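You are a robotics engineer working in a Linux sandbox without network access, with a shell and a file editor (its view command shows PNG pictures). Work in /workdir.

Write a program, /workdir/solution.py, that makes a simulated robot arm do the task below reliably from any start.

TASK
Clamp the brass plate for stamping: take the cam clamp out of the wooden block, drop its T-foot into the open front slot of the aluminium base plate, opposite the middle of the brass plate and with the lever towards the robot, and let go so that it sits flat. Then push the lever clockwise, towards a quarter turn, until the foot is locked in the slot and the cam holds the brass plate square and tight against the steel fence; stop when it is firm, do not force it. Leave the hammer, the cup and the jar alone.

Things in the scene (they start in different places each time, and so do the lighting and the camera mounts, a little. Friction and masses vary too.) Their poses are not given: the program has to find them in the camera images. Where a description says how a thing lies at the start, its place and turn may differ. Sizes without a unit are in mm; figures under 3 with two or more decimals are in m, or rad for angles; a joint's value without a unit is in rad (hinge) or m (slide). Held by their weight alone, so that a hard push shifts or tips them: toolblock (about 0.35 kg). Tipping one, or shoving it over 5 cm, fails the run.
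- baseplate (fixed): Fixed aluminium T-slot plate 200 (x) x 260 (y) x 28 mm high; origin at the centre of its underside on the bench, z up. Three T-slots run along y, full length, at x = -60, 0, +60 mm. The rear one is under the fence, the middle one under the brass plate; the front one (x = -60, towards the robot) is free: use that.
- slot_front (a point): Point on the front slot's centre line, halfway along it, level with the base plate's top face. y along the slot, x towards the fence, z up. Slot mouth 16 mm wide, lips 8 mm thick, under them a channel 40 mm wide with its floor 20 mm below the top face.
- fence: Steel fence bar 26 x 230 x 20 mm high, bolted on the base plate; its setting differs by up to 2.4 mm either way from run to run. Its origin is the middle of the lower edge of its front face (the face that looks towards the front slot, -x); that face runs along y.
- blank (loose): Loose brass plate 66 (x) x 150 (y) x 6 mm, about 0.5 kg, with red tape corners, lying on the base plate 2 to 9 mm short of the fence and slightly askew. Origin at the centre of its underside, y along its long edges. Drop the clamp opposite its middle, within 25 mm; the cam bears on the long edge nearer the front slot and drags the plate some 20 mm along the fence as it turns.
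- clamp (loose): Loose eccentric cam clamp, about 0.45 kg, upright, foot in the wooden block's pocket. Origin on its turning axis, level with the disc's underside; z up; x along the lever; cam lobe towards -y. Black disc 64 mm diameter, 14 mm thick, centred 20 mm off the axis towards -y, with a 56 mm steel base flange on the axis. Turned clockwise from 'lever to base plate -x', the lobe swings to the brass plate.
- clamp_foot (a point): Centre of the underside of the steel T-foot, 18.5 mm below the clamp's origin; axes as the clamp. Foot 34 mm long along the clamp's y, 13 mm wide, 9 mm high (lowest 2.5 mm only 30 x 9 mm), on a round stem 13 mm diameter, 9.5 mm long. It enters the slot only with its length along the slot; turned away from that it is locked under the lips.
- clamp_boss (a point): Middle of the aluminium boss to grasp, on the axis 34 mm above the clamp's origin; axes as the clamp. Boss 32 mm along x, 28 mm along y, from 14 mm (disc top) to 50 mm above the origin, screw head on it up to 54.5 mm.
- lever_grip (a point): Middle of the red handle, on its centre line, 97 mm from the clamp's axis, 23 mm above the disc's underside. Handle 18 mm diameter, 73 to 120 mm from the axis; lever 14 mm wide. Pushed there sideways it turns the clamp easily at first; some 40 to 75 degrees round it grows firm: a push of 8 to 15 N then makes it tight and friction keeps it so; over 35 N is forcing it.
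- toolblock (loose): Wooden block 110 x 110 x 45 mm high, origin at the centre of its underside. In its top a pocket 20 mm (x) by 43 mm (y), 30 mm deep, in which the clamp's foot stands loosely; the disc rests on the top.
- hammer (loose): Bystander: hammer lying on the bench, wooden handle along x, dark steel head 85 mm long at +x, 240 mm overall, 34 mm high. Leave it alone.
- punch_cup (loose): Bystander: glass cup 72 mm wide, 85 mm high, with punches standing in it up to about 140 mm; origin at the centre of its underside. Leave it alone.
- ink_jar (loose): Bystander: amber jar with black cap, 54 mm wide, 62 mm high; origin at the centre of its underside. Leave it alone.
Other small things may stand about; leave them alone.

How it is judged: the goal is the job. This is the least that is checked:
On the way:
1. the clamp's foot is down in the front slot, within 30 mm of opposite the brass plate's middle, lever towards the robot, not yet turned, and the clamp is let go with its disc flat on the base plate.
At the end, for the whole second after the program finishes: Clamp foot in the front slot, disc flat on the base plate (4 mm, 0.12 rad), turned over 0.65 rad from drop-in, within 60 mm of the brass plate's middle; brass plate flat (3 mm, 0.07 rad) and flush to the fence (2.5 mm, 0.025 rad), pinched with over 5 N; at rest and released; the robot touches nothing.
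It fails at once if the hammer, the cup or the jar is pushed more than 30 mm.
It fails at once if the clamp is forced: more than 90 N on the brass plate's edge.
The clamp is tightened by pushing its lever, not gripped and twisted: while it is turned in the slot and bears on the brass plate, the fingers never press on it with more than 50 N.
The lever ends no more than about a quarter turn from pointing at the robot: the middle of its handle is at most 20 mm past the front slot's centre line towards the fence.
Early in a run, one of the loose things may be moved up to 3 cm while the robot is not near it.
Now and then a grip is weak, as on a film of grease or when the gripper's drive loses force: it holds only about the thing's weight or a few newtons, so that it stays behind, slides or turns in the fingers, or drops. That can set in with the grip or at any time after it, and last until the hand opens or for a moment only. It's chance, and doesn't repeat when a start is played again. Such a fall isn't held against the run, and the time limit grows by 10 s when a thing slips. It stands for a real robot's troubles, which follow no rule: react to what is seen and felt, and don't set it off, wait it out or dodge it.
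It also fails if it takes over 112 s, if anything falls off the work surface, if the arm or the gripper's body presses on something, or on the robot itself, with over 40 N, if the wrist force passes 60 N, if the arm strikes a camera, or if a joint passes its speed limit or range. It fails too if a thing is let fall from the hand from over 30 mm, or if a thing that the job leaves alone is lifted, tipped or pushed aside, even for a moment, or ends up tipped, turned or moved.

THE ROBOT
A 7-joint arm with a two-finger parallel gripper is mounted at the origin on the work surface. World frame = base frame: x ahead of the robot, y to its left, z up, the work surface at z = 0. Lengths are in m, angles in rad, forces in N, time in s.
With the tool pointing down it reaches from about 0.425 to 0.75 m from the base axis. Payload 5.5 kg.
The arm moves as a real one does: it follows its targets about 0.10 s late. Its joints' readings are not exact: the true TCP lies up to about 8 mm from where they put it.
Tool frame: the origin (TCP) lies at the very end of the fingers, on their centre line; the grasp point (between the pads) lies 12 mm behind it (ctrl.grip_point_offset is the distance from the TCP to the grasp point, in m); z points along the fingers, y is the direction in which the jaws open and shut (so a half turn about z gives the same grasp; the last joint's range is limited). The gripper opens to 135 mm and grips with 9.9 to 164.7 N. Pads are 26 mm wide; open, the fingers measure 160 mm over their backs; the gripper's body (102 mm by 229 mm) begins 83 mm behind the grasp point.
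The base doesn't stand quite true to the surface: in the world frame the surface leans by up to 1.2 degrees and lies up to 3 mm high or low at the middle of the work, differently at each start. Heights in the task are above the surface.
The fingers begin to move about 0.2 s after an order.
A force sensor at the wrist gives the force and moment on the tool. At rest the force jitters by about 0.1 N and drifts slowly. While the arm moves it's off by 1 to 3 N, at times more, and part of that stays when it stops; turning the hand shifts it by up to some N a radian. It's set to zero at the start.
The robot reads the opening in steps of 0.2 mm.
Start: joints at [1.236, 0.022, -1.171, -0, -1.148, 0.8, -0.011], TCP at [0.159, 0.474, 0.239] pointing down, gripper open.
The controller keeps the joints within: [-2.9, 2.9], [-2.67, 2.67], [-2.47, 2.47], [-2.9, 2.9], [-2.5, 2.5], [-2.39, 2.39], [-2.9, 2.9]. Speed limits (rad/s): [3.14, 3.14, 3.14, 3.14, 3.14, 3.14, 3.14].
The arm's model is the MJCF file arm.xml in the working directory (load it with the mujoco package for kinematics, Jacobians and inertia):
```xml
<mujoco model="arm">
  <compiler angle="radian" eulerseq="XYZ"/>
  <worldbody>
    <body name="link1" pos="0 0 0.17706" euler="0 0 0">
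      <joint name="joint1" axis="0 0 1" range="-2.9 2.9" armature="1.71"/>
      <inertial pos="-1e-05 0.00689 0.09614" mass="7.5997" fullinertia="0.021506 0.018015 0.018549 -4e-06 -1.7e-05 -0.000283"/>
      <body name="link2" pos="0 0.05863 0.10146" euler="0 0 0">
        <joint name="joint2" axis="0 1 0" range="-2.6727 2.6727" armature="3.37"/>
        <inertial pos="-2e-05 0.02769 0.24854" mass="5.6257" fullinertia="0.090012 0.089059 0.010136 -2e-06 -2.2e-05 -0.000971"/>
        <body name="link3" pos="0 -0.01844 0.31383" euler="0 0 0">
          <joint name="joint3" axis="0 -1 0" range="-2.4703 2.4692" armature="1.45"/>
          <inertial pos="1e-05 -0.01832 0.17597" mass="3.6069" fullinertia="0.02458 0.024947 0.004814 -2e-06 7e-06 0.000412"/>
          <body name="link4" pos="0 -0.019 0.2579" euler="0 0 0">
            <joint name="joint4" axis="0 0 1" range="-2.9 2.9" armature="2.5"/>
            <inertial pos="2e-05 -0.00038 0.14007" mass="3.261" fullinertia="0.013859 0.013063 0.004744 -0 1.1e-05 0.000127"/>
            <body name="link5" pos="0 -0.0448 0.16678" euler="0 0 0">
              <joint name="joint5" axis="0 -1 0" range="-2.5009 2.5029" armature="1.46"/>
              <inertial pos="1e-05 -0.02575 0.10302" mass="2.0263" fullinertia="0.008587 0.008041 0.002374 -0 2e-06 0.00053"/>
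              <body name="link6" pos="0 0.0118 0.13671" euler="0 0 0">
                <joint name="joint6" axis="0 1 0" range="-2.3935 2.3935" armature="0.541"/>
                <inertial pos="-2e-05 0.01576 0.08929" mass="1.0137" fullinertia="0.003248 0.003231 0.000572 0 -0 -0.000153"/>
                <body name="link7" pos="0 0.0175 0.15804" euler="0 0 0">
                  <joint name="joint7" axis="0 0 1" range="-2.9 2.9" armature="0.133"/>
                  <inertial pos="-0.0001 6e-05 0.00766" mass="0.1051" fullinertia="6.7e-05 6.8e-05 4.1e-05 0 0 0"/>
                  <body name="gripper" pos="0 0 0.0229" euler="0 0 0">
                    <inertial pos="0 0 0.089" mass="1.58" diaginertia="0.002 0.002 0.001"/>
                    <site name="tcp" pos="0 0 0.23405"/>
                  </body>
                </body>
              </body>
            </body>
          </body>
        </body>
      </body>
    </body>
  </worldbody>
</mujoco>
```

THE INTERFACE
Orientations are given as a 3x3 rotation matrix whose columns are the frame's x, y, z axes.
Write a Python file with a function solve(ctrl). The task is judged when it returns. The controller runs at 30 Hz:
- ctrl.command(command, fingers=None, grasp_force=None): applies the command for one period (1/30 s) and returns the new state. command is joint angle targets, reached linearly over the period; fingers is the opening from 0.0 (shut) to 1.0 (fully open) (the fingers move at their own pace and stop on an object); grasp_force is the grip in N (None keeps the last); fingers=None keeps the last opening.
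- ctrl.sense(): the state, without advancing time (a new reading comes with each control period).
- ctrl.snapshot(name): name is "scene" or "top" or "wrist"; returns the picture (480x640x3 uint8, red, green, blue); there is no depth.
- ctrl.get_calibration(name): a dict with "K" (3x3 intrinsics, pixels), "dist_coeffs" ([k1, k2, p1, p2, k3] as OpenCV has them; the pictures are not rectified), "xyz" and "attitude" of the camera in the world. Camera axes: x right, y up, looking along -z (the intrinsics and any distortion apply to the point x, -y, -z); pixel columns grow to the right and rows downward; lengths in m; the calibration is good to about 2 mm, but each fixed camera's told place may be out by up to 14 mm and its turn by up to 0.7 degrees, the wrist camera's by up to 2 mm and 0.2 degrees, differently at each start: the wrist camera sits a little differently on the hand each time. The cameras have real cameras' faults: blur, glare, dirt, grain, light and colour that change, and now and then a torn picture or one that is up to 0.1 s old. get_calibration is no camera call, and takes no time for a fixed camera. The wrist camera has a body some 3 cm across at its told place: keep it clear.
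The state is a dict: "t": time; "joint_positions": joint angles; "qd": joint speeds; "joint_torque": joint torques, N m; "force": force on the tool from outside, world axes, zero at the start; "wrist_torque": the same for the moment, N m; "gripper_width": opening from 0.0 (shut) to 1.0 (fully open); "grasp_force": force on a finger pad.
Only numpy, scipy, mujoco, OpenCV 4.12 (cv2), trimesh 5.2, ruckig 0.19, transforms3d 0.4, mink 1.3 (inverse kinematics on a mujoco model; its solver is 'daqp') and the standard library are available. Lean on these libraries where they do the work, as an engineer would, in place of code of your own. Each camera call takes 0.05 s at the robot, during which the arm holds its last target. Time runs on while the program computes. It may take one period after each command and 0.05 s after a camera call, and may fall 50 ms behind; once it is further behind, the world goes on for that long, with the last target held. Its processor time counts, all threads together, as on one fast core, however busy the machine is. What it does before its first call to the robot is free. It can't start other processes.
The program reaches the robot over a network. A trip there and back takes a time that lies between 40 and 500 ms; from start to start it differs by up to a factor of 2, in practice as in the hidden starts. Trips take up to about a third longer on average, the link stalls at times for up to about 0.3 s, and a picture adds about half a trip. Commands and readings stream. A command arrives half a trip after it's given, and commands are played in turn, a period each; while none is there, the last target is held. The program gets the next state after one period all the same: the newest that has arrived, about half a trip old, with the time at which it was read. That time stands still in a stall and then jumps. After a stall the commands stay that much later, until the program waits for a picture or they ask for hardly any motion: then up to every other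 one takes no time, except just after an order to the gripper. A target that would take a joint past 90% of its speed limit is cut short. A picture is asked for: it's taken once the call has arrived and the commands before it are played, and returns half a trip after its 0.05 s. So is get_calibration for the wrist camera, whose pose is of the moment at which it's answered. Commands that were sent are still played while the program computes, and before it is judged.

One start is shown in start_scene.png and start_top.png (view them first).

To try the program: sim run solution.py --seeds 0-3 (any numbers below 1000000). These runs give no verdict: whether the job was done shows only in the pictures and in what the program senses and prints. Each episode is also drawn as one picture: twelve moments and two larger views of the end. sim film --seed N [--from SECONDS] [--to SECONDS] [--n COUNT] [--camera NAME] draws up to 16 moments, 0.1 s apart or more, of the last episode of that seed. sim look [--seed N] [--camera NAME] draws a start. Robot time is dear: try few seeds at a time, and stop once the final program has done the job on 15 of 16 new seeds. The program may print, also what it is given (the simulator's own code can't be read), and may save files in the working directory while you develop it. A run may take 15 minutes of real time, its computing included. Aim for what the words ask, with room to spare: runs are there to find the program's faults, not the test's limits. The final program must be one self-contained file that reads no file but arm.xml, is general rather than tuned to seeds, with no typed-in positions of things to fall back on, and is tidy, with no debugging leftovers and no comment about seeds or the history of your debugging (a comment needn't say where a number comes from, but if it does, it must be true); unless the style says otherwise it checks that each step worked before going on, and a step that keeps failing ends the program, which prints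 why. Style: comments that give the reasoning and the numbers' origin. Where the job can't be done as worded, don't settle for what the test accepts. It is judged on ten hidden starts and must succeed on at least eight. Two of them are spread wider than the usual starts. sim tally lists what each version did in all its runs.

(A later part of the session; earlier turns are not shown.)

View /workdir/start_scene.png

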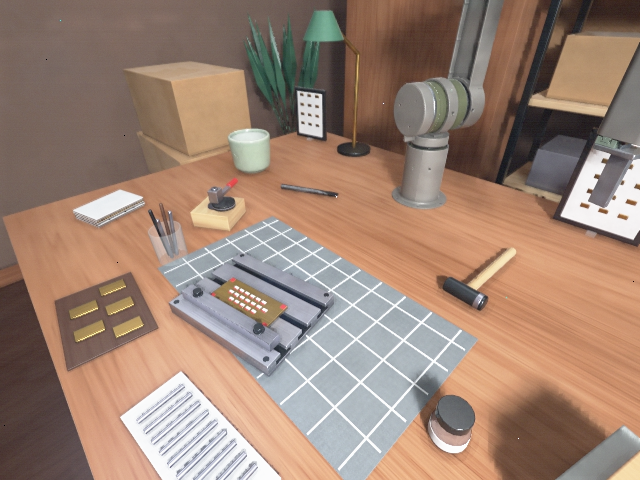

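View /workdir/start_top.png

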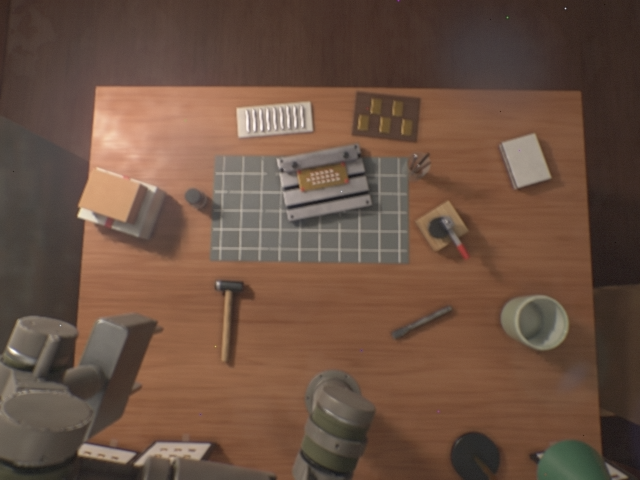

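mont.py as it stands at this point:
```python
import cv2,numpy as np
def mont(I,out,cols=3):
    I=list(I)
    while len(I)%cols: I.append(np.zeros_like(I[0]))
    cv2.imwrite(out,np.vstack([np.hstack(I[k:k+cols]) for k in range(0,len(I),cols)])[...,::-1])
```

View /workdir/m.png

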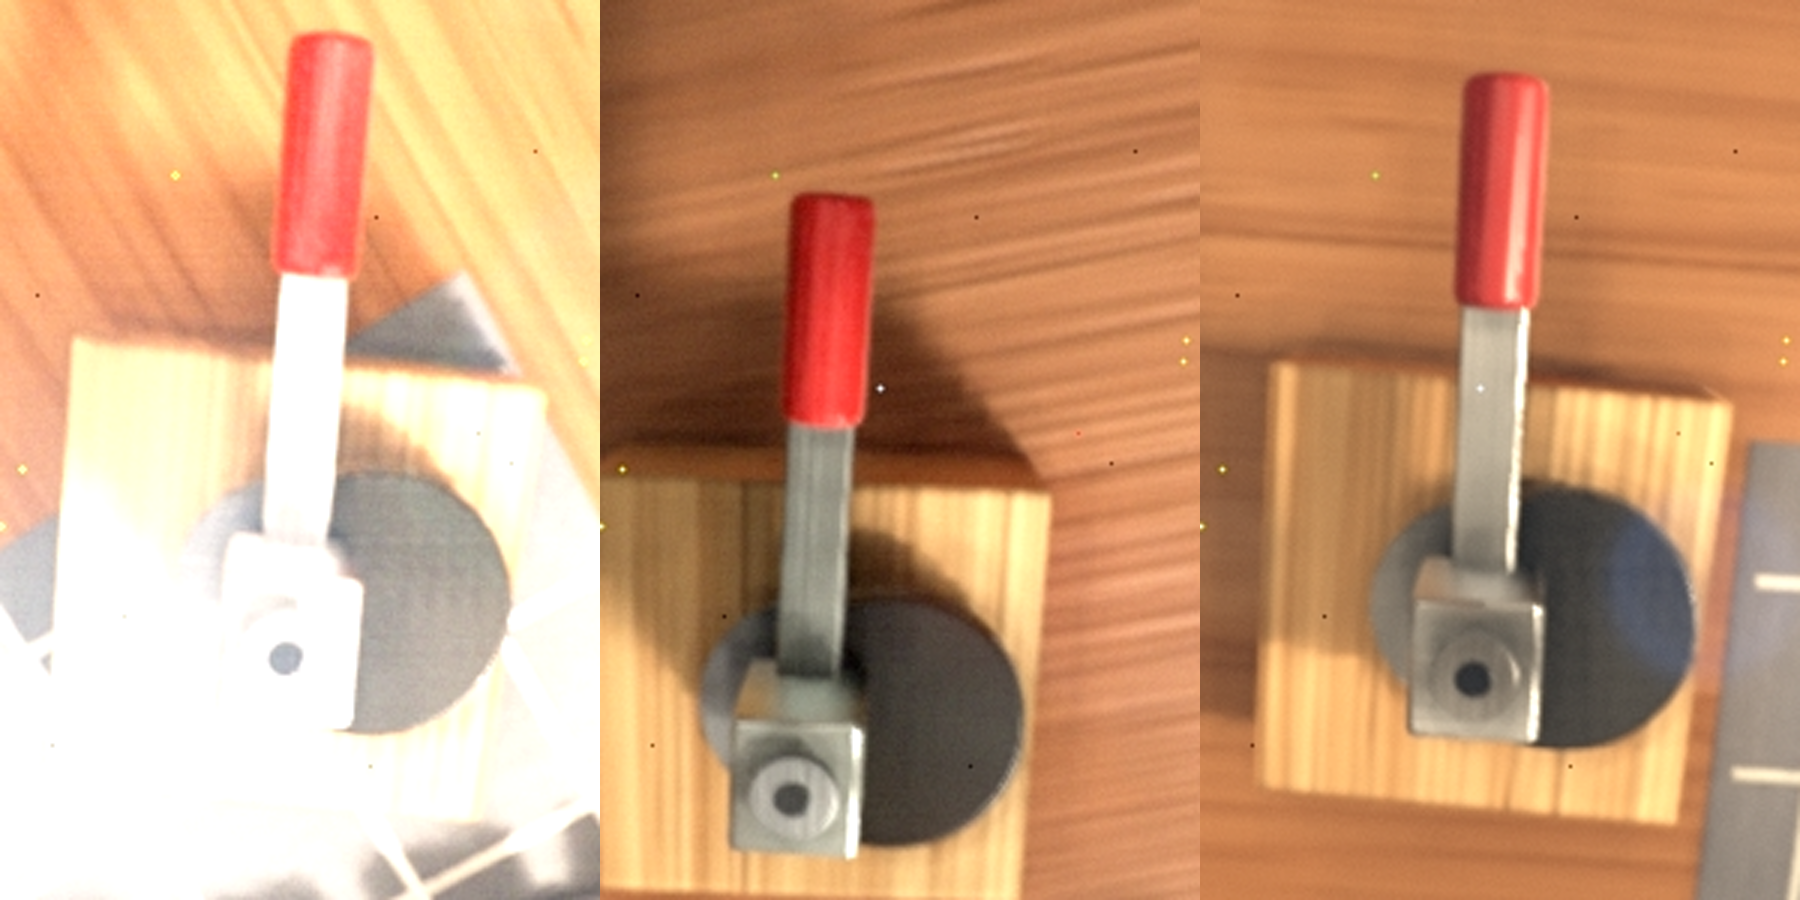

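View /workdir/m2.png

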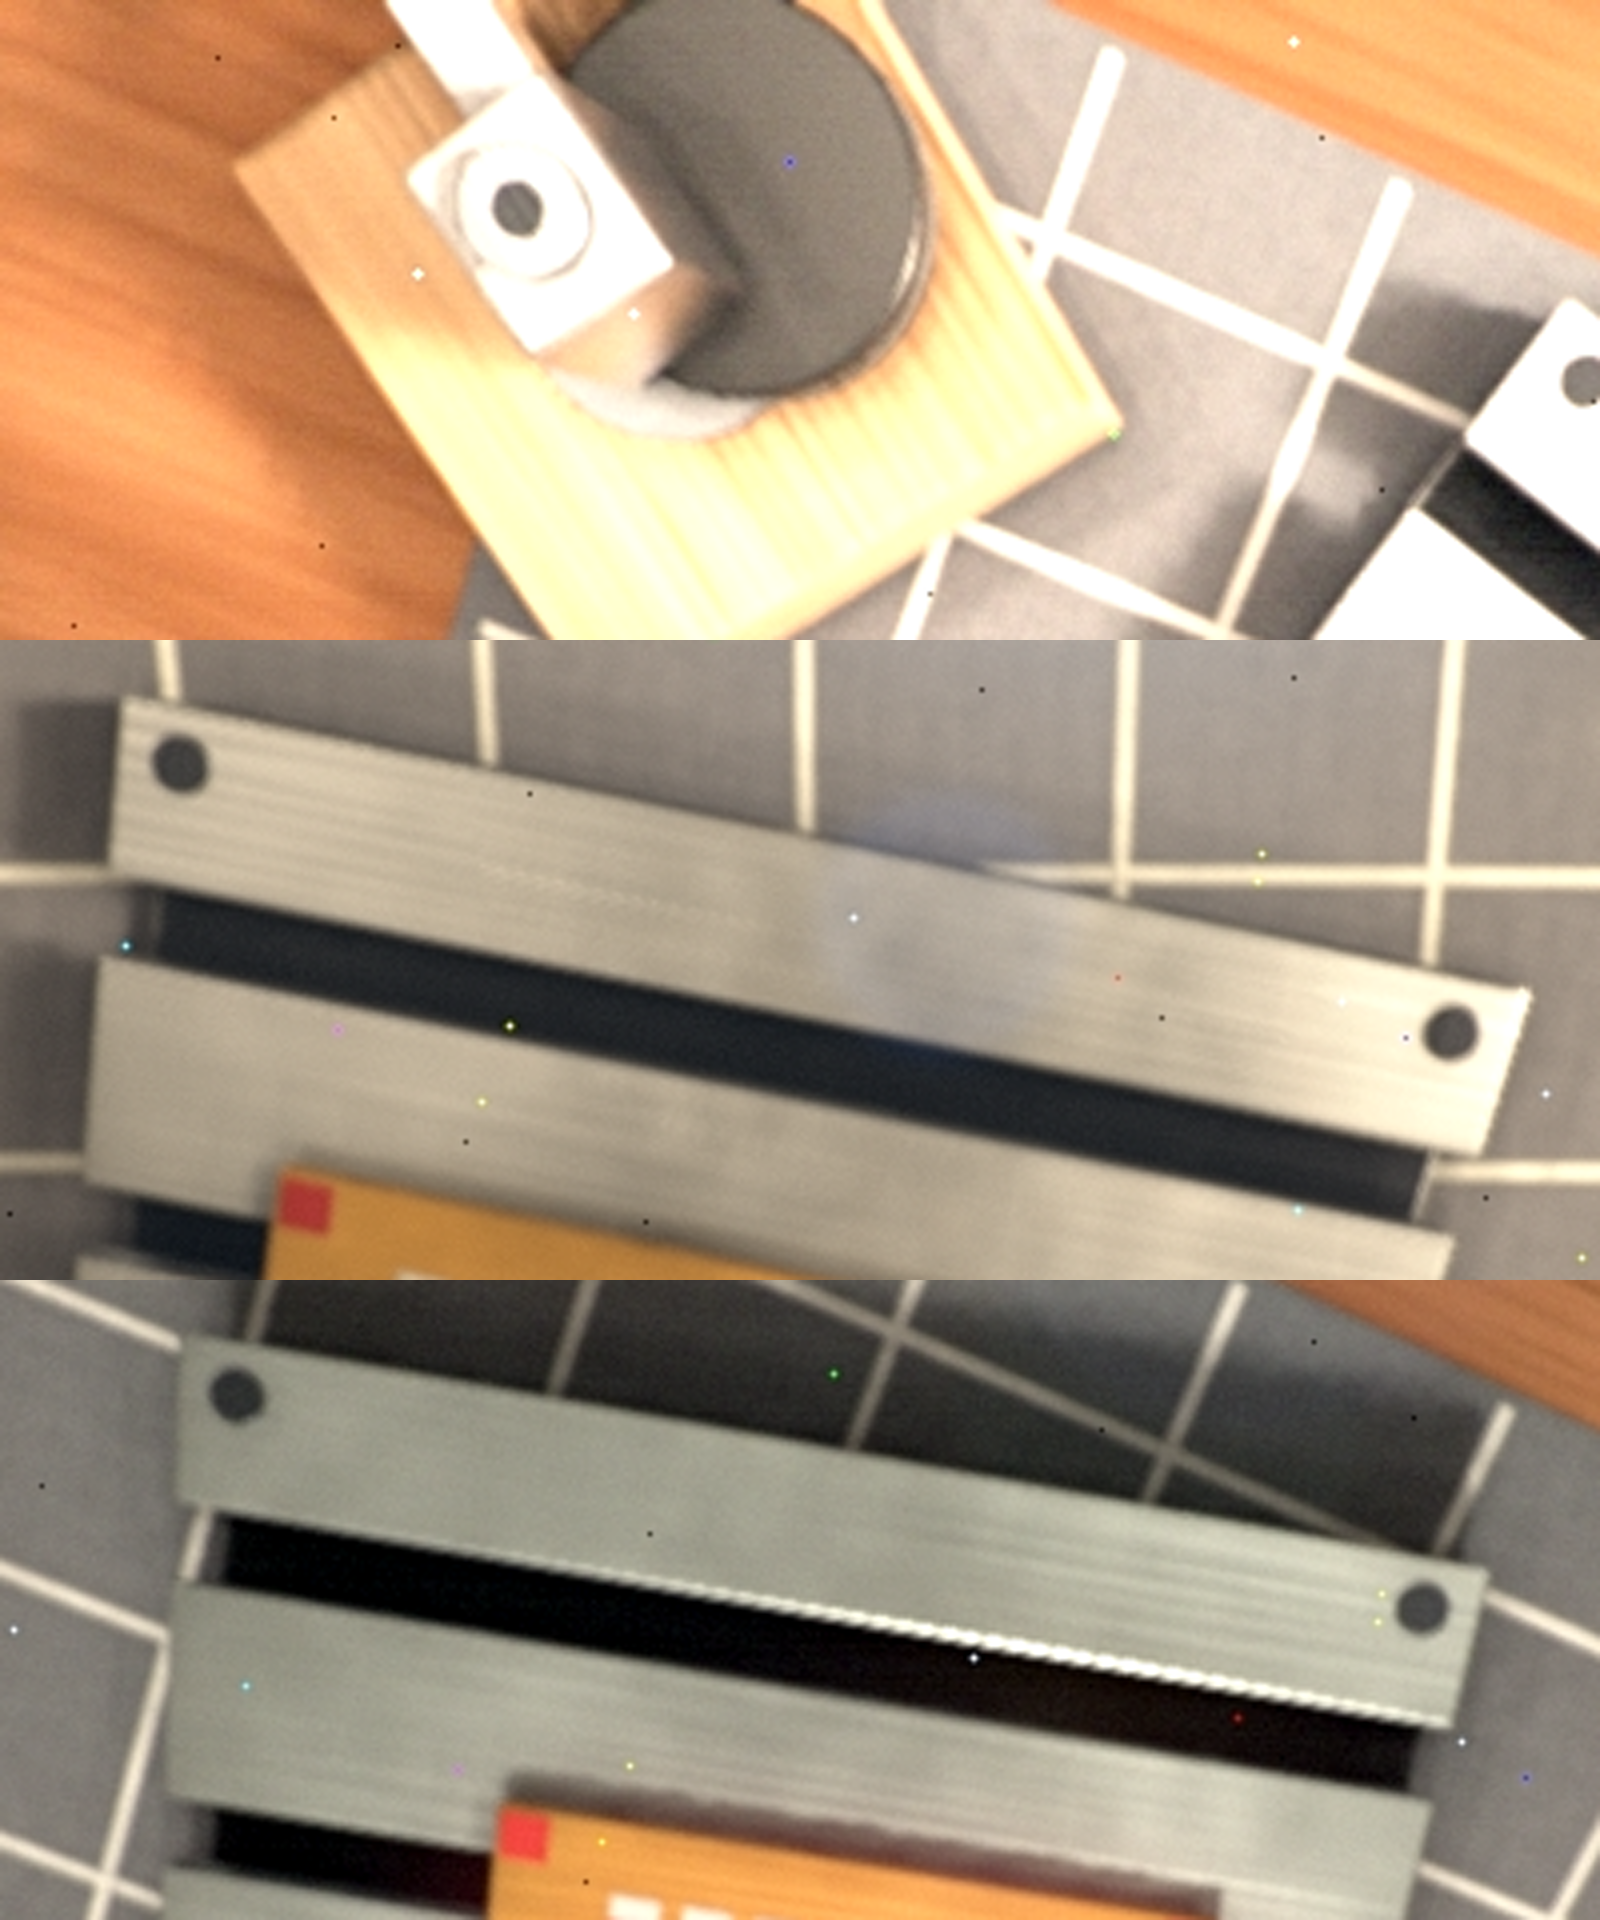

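```bash
cd /workdir; cat > vis.py <<'E'
import cv2
import mink
import mujoco
import numpy as np
from ruckig import InputParameter, Ruckig, Trajectory
from scipy.spatial.transform import Rotation

cv2.setNumThreads(1)  # all threads' time is charged, so more of them gain nothing

MM = 1e-3
DT = 1 / 30
UP = np.array([0.0, 0.0, 1.0])

# Sizes from the task description.
PLATE_TOP = 28 * MM
SLOT_X = -60 * MM
BLOCK_TOP = 45 * MM
BRASS_THICK = 6 * MM
FOOT_DEPTH = 18.5 * MM
FOOT_STEP = 2.5 * MM
HANDLE = np.array([96.5, 0, 23]) * MM
HANDLE_RADIUS = 9 * MM


class Failure(Exception):
    """A step that cannot be completed; the text says why."""


# ---------------------------------------------------------------- geometry

def pose(xyz=(0, 0, 0), yaw=0.0, pitch=0.0, roll=0.0):
    T = np.eye(4)
    T[:3, :3] = Rotation.from_euler("ZYX", [yaw, pitch, roll]).as_matrix()
    T[:3, 3] = xyz
    return T


def inv(T):
    out = np.eye(4)
    out[:3, :3] = T[:3, :3].T
    out[:3, 3] = -T[:3, :3].T @ T[:3, 3]
    return out


def apply(T, points):
    return np.asarray(points) @ T[:3, :3].T + T[:3, 3]


def shifted(T, offset):
    out = T.copy()
    out[:3, 3] += offset
    return out


def yaw_of(T):
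    return np.arctan2(T[1, 0], T[0, 0])


def tilt_of(T):
    return np.arccos(np.clip(T[2, 2], -1, 1))


def difference(A, B):
    """Shift and rotation vector that take A to B, in A's axes."""
    D = inv(A) @ B
    return np.r_[D[:3, 3], Rotation.from_matrix(D[:3, :3]).as_rotvec()]


def displaced(T, step):
    """The inverse of difference()."""
    D = np.eye(4)
    D[:3, :3] = Rotation.from_rotvec(step[3:]).as_matrix()
    D[:3, 3] = step[:3]
    return T @ D


def hidden(eye, points, low, high):
    """Which sight lines from eye to the points pass through the box low..high?"""
    ray = points - eye + 1e-12
    a, b = (low - eye) / ray, (high - eye) / ray
    enter, leave = np.minimum(a, b).max(1), np.maximum(a, b).min(1)
    return (enter < leave) & (enter < 0.995) & (leave > 0)


# ------------------------------------------------------------------ vision

GREY, RED, WARM = range(3)


class View:
    """A picture with its camera. Colours are ratios, so that exposure matters little."""

    def __init__(self, image, calibration, tool=None, opening=0.0):
        self.K, self.dist = np.asarray(calibration["K"]), np.asarray(calibration["dist_coeffs"])
        self.T = np.eye(4)
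        self.T[:3, :3] = np.asarray(calibration["attitude"]) * [1, -1, -1]  # OpenCV's axes
        self.T[:3, 3] = calibration["xyz"]
        self.eye, self.tool, self.opening = self.T[:3, 3], tool, opening
        # The median removes dead pixels, the Gaussian grain.
        smooth = cv2.GaussianBlur(cv2.medianBlur(image, 3).astype(np.float32), (0, 0), 0.7)
        r, g, b = cv2.split(smooth)
        total = r + g + b + 40
        grey = total / (2 * cv2.blur(total, (121, 121)))
        self.channels = cv2.merge([grey, (r - 2 * g + b) / total, 1.5 * (r - b) / total])

    def project(self, points):
        p = apply(inv(self.T), points)
        x, y = (p[:, :2] / np.maximum(p[:, 2:], 1e-3)).clip(-1.2, 1.2).T
        k1, k2, p1, p2, k3 = self.dist
        r2 = x * x + y * y
        radial = 1 + r2 * (k1 + r2 * (k2 + r2 * k3))
        u = x * radial + 2 * p1 * x * y + p2 * (r2 + 2 * x * x)
        v = y * radial + p1 * (r2 + 2 * y * y) + 2 * p2 * x * y
        return np.c_[u, v] * self.K.diagonal()[:2] + self.K[:2, 2]

    def on_plane(self, pixels, z):
        """Where the pixels' sight lines meet the level plane at height z."""
        n = cv2.undistortPoints(np.array(pixels, float).reshape(-1, 1, 2), self.K, self.dist)[:, 0]
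        rays = np.c_[n, np.ones(len(n))] @ self.T[:3, :3].T
        return self.eye + rays * ((z - self.eye[2]) / rays[:, 2:])

    def sees(self, points):
        """In the frame and, for the wrist camera, not behind the hand."""
        uv = self.project(points)
        ok = ((uv > 4) & (uv < [635, 475])).all(1)
        if self.tool is not None:
            to_tool = inv(self.tool)
            eye, p = apply(to_tool, self.eye), apply(to_tool, points)
            # The gripper's body and the fingers, a few mm larger than described.
            ok &= ~hidden(eye, p, np.array([-54, -120, -150]) * MM, np.array([54, 120, -95]) * MM)
            inner = self.opening / 2
            for side in (-1, 1):
                for x, thick, z0, z1 in ((16, 16, -95, 2), (22, 45, -95, -70)):
                    ys = sorted([side * (inner - 2 * MM), side * (inner + thick * MM)])
                    ok &= ~hidden(eye, p, np.array([-x * MM, ys[0], z0 * MM]),
                                  np.array([x * MM, ys[1], z1 * MM]))
        return ok

    def sample(self, uv):
        uv = uv.astype(np.float32)
        return cv2.remap(self.channels, uv[..., 0], uv[..., 1], cv2.INTER_LINEAR,
                         borderMode=cv2.BORDER_REPLICATE)


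# An outline is an array of edge points, one a row: place (3), direction along the edge (3),
# outward direction (3), colour channel, +1 or -1 as the inside is higher or lower in that
# channel, and the number of the feature that the point belongs to.

def edge(points, along, outward, channel, sign, feature):
    n = len(points)
    return np.c_[np.asarray(points) * MM, np.broadcast_to(along, (n, 3)),
                 np.broadcast_to(outward, (n, 3)), np.tile([channel, sign, feature], (n, 1))]


def line(a, b, n, outward, *look):
    along = np.subtract(b, a) / np.linalg.norm(np.subtract(b, a))
    return edge(np.linspace(a, b, n), along, outward, *look)


def circle(centre, radius, n, *look):
    a = np.arange(n) * 2 * np.pi / n
    outward = np.c_[np.cos(a), np.sin(a), 0 * a]
    return edge(centre + radius * outward, np.cross(UP, outward), outward, *look)


def plate_outline(eye):
    """The base plate's top face, origin in its middle. The corner holes were measured in pictures."""
    parts = [line((-68, -120, 0), (-68, 120, 0), 40, (1, 0, 0), GREY, 1, 0),
             line((-52, -120, 0), (-52, 120, 0), 40, (-1, 0, 0), GREY, 1, 0)]
    for s in (-1, 1):
        parts += [circle((HOLE[0], s * HOLE[1], 0), HOLE[2], 16, GREY, -1, 1),
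                  line((-8, s * 100, 0), (-8, s * 122, 0), 5, (1, 0, 0), GREY, 1, 2),
                  line((8, s * 100, 0), (8, s * 122, 0), 5, (-1, 0, 0), GREY, 1, 2),
                  line((-96, s * 130, 0), (-72, s * 130, 0), 5, (0, s, 0), GREY, 1, 3),
                  line((-48, s * 130, 0), (-12, s * 130, 0), 7, (0, s, 0), GREY, 1, 3)]
    return np.vstack(parts)
HOLE=[-88,118,4.5]

def brass_outline(eye):
    """The brass plate's top face, origin in its middle; feature 0 is the edge the cam bears on."""
    return np.vstack([line((-33, -70, 0), (-33, 70, 0), 24, (-1, 0, 0), WARM, 1, 0),
                      line((-29, -75, 0), (29, -75, 0), 12, (0, -1, 0), WARM, 1, 1),
                      line((-29, 75, 0), (29, 75, 0), 12, (0, 1, 0), WARM, 1, 1),
                      line((33, -70, 0), (33, 70, 0), 12, (1, 0, 0), WARM, 1, 2)])


def clamp_outline(eye):
    """The clamp's handle (0, 1), disc (2) and screw socket (3) as seen from eye (clamp frame)."""
    e = eye / MM
    facing = np.array([0, e[1], e[2] - 23]) / np.hypot(e[1], e[2] - 23)
    across = np.cross((1, 0, 0), facing)
    axis = np.array([0, 0, 23])
    parts = [line(axis + (77, 0, 0) + 9 * s * across, axis + (116, 0, 0) + 9 * s * across,
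                  12, s * across, RED, 1, 0) for s in (-1, 1)]
    for x, s in ((73, -1), (120, 1)):
        # A cylinder's end shows its far rim if the end faces the eye, otherwise its near rim.
        # The inner end's far rim is behind the lever.
        far = s * (e[0] - x) > 0 and s > 0
        a = np.linspace(-0.6, 0.6, 6)[:, None]
        rim = (-1 if far else 1) * np.cos(a) * facing + np.sin(a) * across
        parts.append(edge(axis + (x, 0, 0) + 8 * rim, np.cross((1, 0, 0), rim), (s, 0, 0), RED, 1, 1))
    disc = circle((0, -20, 0), 32, 48, GREY, -1, 2)
    side_seen = ((eye - disc[:, :3]) * disc[:, 6:9]).sum(1) > 0
    disc[:, 2] = np.where(side_seen == (e[2] > 7), 0, 14 * MM)
    parts.append(disc[np.hypot(disc[:, 0], disc[:, 1]) > 31 * MM])  # clear of the flange
    if e[2] > 55 + 0.4 * np.hypot(e[0], e[1]):
        parts.append(circle((0, 0, 54.5), 3.7, 16, GREY, -1, 3))
    rows = np.vstack(parts)
    covered = behind_clamp(eye, rows[:, :3], CLAMP_BOXES[:3])
    return rows[~covered | (rows[:, 11] != 2)]


# Boxes around boss, lever, handle and disc, with some 2 mm to spare.
CLAMP_BOXES = np.array([[(-18, -16, 14), (18, 16, 52)], [(0, -9, 15), (75, 9, 31)],
                        [(71, -11, 12), (122, 11, 34)], [(-34, -54, 0), (34, 30, 14)]]) * MM


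def behind_clamp(eye, points, boxes=CLAMP_BOXES):
    return np.any([hidden(eye, points, *box) for box in boxes], axis=0)


class Fit:
    """A pose T, and for each feature the share of its visible points that lie on a real edge."""

    def __init__(self, T, features, on_edge):
        self.T = T
        self.share = np.array([on_edge[features == k].sum() / max((features == k).sum(), 4)
                               for k in range(4)])
        self.score = on_edge.sum() / max(len(on_edge), 30)


def fit(view, outline, guess, spread, reaches=(10, 6, 4, 3, 3), clamp=None):
    """Move a model onto the picture's edges by robust Gauss-Newton steps.

    spread holds the guess's standard deviations along and about its axes; reaches is how far
    (pixels) each round looks for an edge; clamp is the pose of a clamp that may be in the way.
    """
    T, prior = guess, np.diag(np.asarray(spread, float) ** -2)
    for reach in reaches:
        rows = outline(apply(inv(T), view.eye))
        points = apply(T, rows[:, :3])
        seen = view.sees(points)
        if clamp is not None:
            seen &= ~behind_clamp(apply(inv(clamp), view.eye), apply(inv(clamp), points))
        rows, points = rows[seen], points[seen]
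        if len(rows) < 12:
            return Fit(T, rows[:, 11], np.zeros(len(rows), bool))
        uv = view.project(points)
        along = view.project(points + 1e-4 * rows[:, 3:6] @ T[:3, :3].T) - uv
        outward = view.project(points + 1e-4 * rows[:, 6:9] @ T[:3, :3].T) - uv
        normal = along[:, ::-1] * [1, -1] / (np.linalg.norm(along, axis=1, keepdims=True) + 1e-12)
        normal *= np.sign((normal * outward).sum(1, keepdims=True))

        # The steepest step of the right sense along each normal, to a fraction of a pixel.
        offsets = np.arange(-reach - 2, reach + 3)
        index = np.arange(len(rows))
        profile = view.sample(uv[:, None] + offsets[:, None] * normal[:, None])
        profile = profile[index, :, rows[:, 9].astype(int)] * rows[:, 10:11]
        step = profile[:, :-2] - profile[:, 2:]
        k = 1 + (step[:, 1:-1] * np.exp(-0.5 * (offsets[2:-2] / reach) ** 2)).argmax(1)
        before, peak, after = step[index, k - 1], step[index, k], step[index, k + 1]
        found = (peak > 0.025) & (peak >= before) & (peak >= after)
        gap = offsets[k + 1] + 0.5 * (after - before) / np.maximum(2 * peak - before - after, 1e-6)
        gap = np.where(found, gap, 0)

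        J = np.array([((view.project(apply(displaced(T, d), rows[:, :3])) - uv) * normal).sum(1)
                      for d in 1e-5 * np.eye(6)]).T / 1e-5
        drift, move = difference(guess, T), np.zeros(6)
        for scale in (reach, reach / 2, reach / 4, reach / 4):
            # Neighbouring points err alike, so each counts as good to one pixel only.
            w = found * np.minimum(peak / 0.08, 1) / (1 + ((gap - J @ move) / scale) ** 2) ** 2
            move = np.linalg.solve(J.T * w @ J + prior, J.T @ (w * gap) - prior @ drift)
        T = displaced(T, move)
    out=Fit(T, rows[:, 11], found & (np.abs(gap - J @ move) < 1.3)); out.dbg=(uv,normal,gap-J@move,found,rows) #DBG
    return out #DBG
    return Fit(T, rows[:, 11], found & (np.abs(gap - J @ move) < 1.3))


def match_plate(view, low, high, yaws, cell):
    """Rough pose of the base plate's top, by correlating a sketch of it with a plan view."""
    x, y = np.meshgrid(*(np.arange(a - 0.16, b + 0.16, cell) for a, b in zip(low, high)), indexing="ij")
    points = np.c_[x.ravel(), y.ravel(), np.full(x.size, PLATE_TOP)]
    plan = view.sample(view.project(points).reshape(*x.shape, 2))
    seen = view.sees(points).reshape(x.shape).astype(np.float32)

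    def detail(layer, weight, width):
        size = (int(width / cell) | 1,) * 2
        return weight * (layer - cv2.blur(layer * weight, size) / (cv2.blur(weight, size) + 1e-6))

    half = int(0.16 / cell)
    u, v = np.mgrid[-half:half + 1, -half:half + 1] * cell / MM
    layers = detail(plan[..., GREY], seen, 0.05), detail(plan[..., WARM], seen, 0.15)
    best = (-np.inf, None)
    for yaw in yaws:
        a, b = u * np.cos(yaw) + v * np.sin(yaw), v * np.cos(yaw) - u * np.sin(yaw)
        plate = ((abs(a) < 100) & (abs(b) < 130)).astype(np.float32)
        brass = (abs(a - 15) < 33) & (abs(b) < 75)
        slots = (abs(a + 60) < 8) | ((abs(a) < 8) & ~brass)
        sketches = plate * ~slots + 0.6 * (1 - plate), brass.astype(np.float32)
        inside = ((abs(a) < 112) & (abs(b) < 142)).astype(np.float32)
        score = 0
        for layer, sketch, width in zip(layers, sketches, (0.05, 0.15)):
            sketch = detail(sketch, inside, width)
            energy = cv2.matchTemplate(layer * layer, inside, cv2.TM_CCORR).clip(0) + 1e-3 * inside.sum()
            score += cv2.matchTemplate(layer, sketch, cv2.TM_CCORR) / np.sqrt(energy * (sketch ** 2).sum())
        i, j = np.unravel_index(score.argmax(), score.shape)
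        if score[i, j] > best[0]:
            best = score[i, j], pose((x[i + half, 0], y[0, j + half], PLATE_TOP), yaw)
    return best[0] / 2, best[1]


def red_bars(view, z):
    """Red patches of about the handle's size on the plane z: (pixel centre, heading) of each."""
    red = view.channels[..., RED]
    bars = []
    for level in (0.12, 0.18, 0.26, 0.38):  # the handle's redness depends on the exposure
        mask = cv2.morphologyEx((red > level).astype(np.uint8), cv2.MORPH_CLOSE, np.ones((3, 3)))
        for contour in cv2.findContours(mask, cv2.RETR_EXTERNAL, cv2.CHAIN_APPROX_NONE)[0]:
            if len(contour) < 14:
                continue
            flat = (view.on_plane(contour, z)[:, :2] / MM).astype(np.float32)
            centre, (w, h), angle = cv2.minAreaRect(flat)
            if 25 < max(w, h) < 70 and 6 < min(w, h) < 32:
                bars.append((np.r_[np.multiply(centre, MM), z], np.radians(angle) + (h > w) * np.pi / 2))
    return bars
E
cat > tv.py <<'E'
import pickle,time,glob
from vis import *
import vis
from mont import mont
np.set_printoptions(precision=3,suppress=True,linewidth=200)
def draw(im,f,S=2):
    uv,n,g,fo,rows=f.dbg
    for p,gg,ok in zip(uv,g,fo): cv2.circle(im,tuple(((p+.5)*S-.5).round().astype(int)),1,(0,200,0) if ok and abs(gg)<1.3 else (0,0,255),-1)
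def desc(T): return f"{T[:3,3]*1e3} {np.degrees(Rotation.from_matrix(T[:3,:3]).as_euler('ZYX'))}"
if __name__=='__main__':
  L=[]
  for fn in sorted(glob.glob('d/p1*')):
    r=pickle.load(open(fn,'rb'))
    t=time.time(); v=View(r[0]['im'],r[0]['cal']); sc,P=match_plate(v,(.35,-.4),(.85,.4),np.radians(np.arange(-60,61,4)),.005); print(fn,sc,desc(P),time.time()-t)
    print(red_bars(v,.068))
    for k in (2,3,4):
        t=time.time(); v=View(r[k]['im'],r[k]['cal'],r[k]['F'],.135)
        sc,Q=match_plate(v,P[:2,3]-.04,P[:2,3]+.04,yaw_of(P)+np.radians(np.arange(-6,7,2)),.003)
        f=fit(v,plate_outline,Q,[.01,.01,.006,.02,.02,.05]); 
        b=min((fit(v,brass_outline,f.T@pose((.015,y,.006)),[.01,.03,.0002,.001,.001,.05]) for y in (-.02,0,.02)),key=lambda f:-f.score)
        print(round(sc,2),desc(f.T),f.share,desc(inv(f.T)@b.T),b.share,round(time.time()-t,2))
        uv,n,g,fo,rows=f.dbg
        for s in (-1,1):
            m=(rows[:,11]==1)&(rows[:,1]*s>0)&fo
            if m.sum()>8: print('   hole',np.linalg.lstsq(np.c_[rows[m,6:8],np.ones(m.sum())],g[m])[0],end='')
        print('   res',[np.median(g[(rows[:,11]==j)&fo]).round(2) for j in range(4)])
        im=cv2.resize(r[k]['im'],None,fx=2,fy=2); draw(im,f); draw(im,b); L.append(im[:720,200:1100])
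    for k in (5,6,7,8):
        t=time.time(); v=View(r[k]['im'],r[k]['cal'],r[k]['F'],.135)
        fs=[fit(v,clamp_outline,pose(c,a+s)@pose(-HANDLE),[.01,.01,.006,.02,.02,.1]) for c,a in red_bars(v,.068) for s in (0,np.pi)]
        f=max(fs,key=lambda f:f.score); uv,n,g,fo,rows=f.dbg
        print(len(fs),desc(f.T),f.share,[np.median(g[(rows[:,11]==j)&fo]).round(2) for j in range(4)],round(time.time()-t,2))
        if k==7: im=cv2.resize(r[k]['im'],None,fx=2,fy=2); draw(im,f); L.append(im[:720,200:1100])
  mont(L,'m.png',3)
E
python tv.py
```

```text
d/p1_5545.pkl 0.72084916 [560.  45.  28.] [12.  0.  0.] 0.08871078491210938
[(array([ 0.42 , -0.36 ,  0.068]), np.float64(2.8872632994902614)), (array([0.508, 0.7  , 0.068]), np.float64(2.8546905756716656)), (array([ 0.421, -0.36 ,  0.068]), np.float64(2.886973014931443)), (array([ 0.42 , -0.361,  0.068]), np.float64(2.8864080253061823))]
0.39 [580.207  27.693  19.121] [12.544 -0.006  0.118] [0.875 0.125 0.    0.   ] [11.543 20.     6.   ] [ 0.352 -0.    -0.   ] [0.867 0.    0.    0.   ] 0.19
   res [np.float64(0.59), np.float64(0.04), np.float64(1.63), np.float64(nan)]
0.23 [520.754  57.304  31.244] [12.549  0.15  -0.205] [0.425 0.031 0.    0.176] [ 15. -20.   6.] [0. 0. 0.] [0. 0. 0. 0.] 0.17
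   res [np.float64(-0.0), np.float64(1.42), np.float64(nan), np.float64(0.08)]
numpy/_core/fromnumeric.py:3860: RuntimeWarning: Mean of empty slice.
  return _methods._mean(a, axis=axis, dtype=dtype,
numpy/_core/_methods.py:144: RuntimeWarning: invalid value encountered in scalar divide
  ret = ret.dtype.type(ret / rcount)
Traceback (most recent call last):
  File "/workdir/tv.py", line 27, in <module>
    im=cv2.resize(r[k]['im'],None,fx=2,fy=2); draw(im,f); draw(im,b); L.append(im[:720,200:1100])
                                                          ~~~~^^^^^^
  File "/workdir/tv.py", line 7, in draw
    uv,n,g,fo,rows=f.dbg
                   ^^^^^
AttributeError: 'Fit' object has no attribute 'dbg'
```

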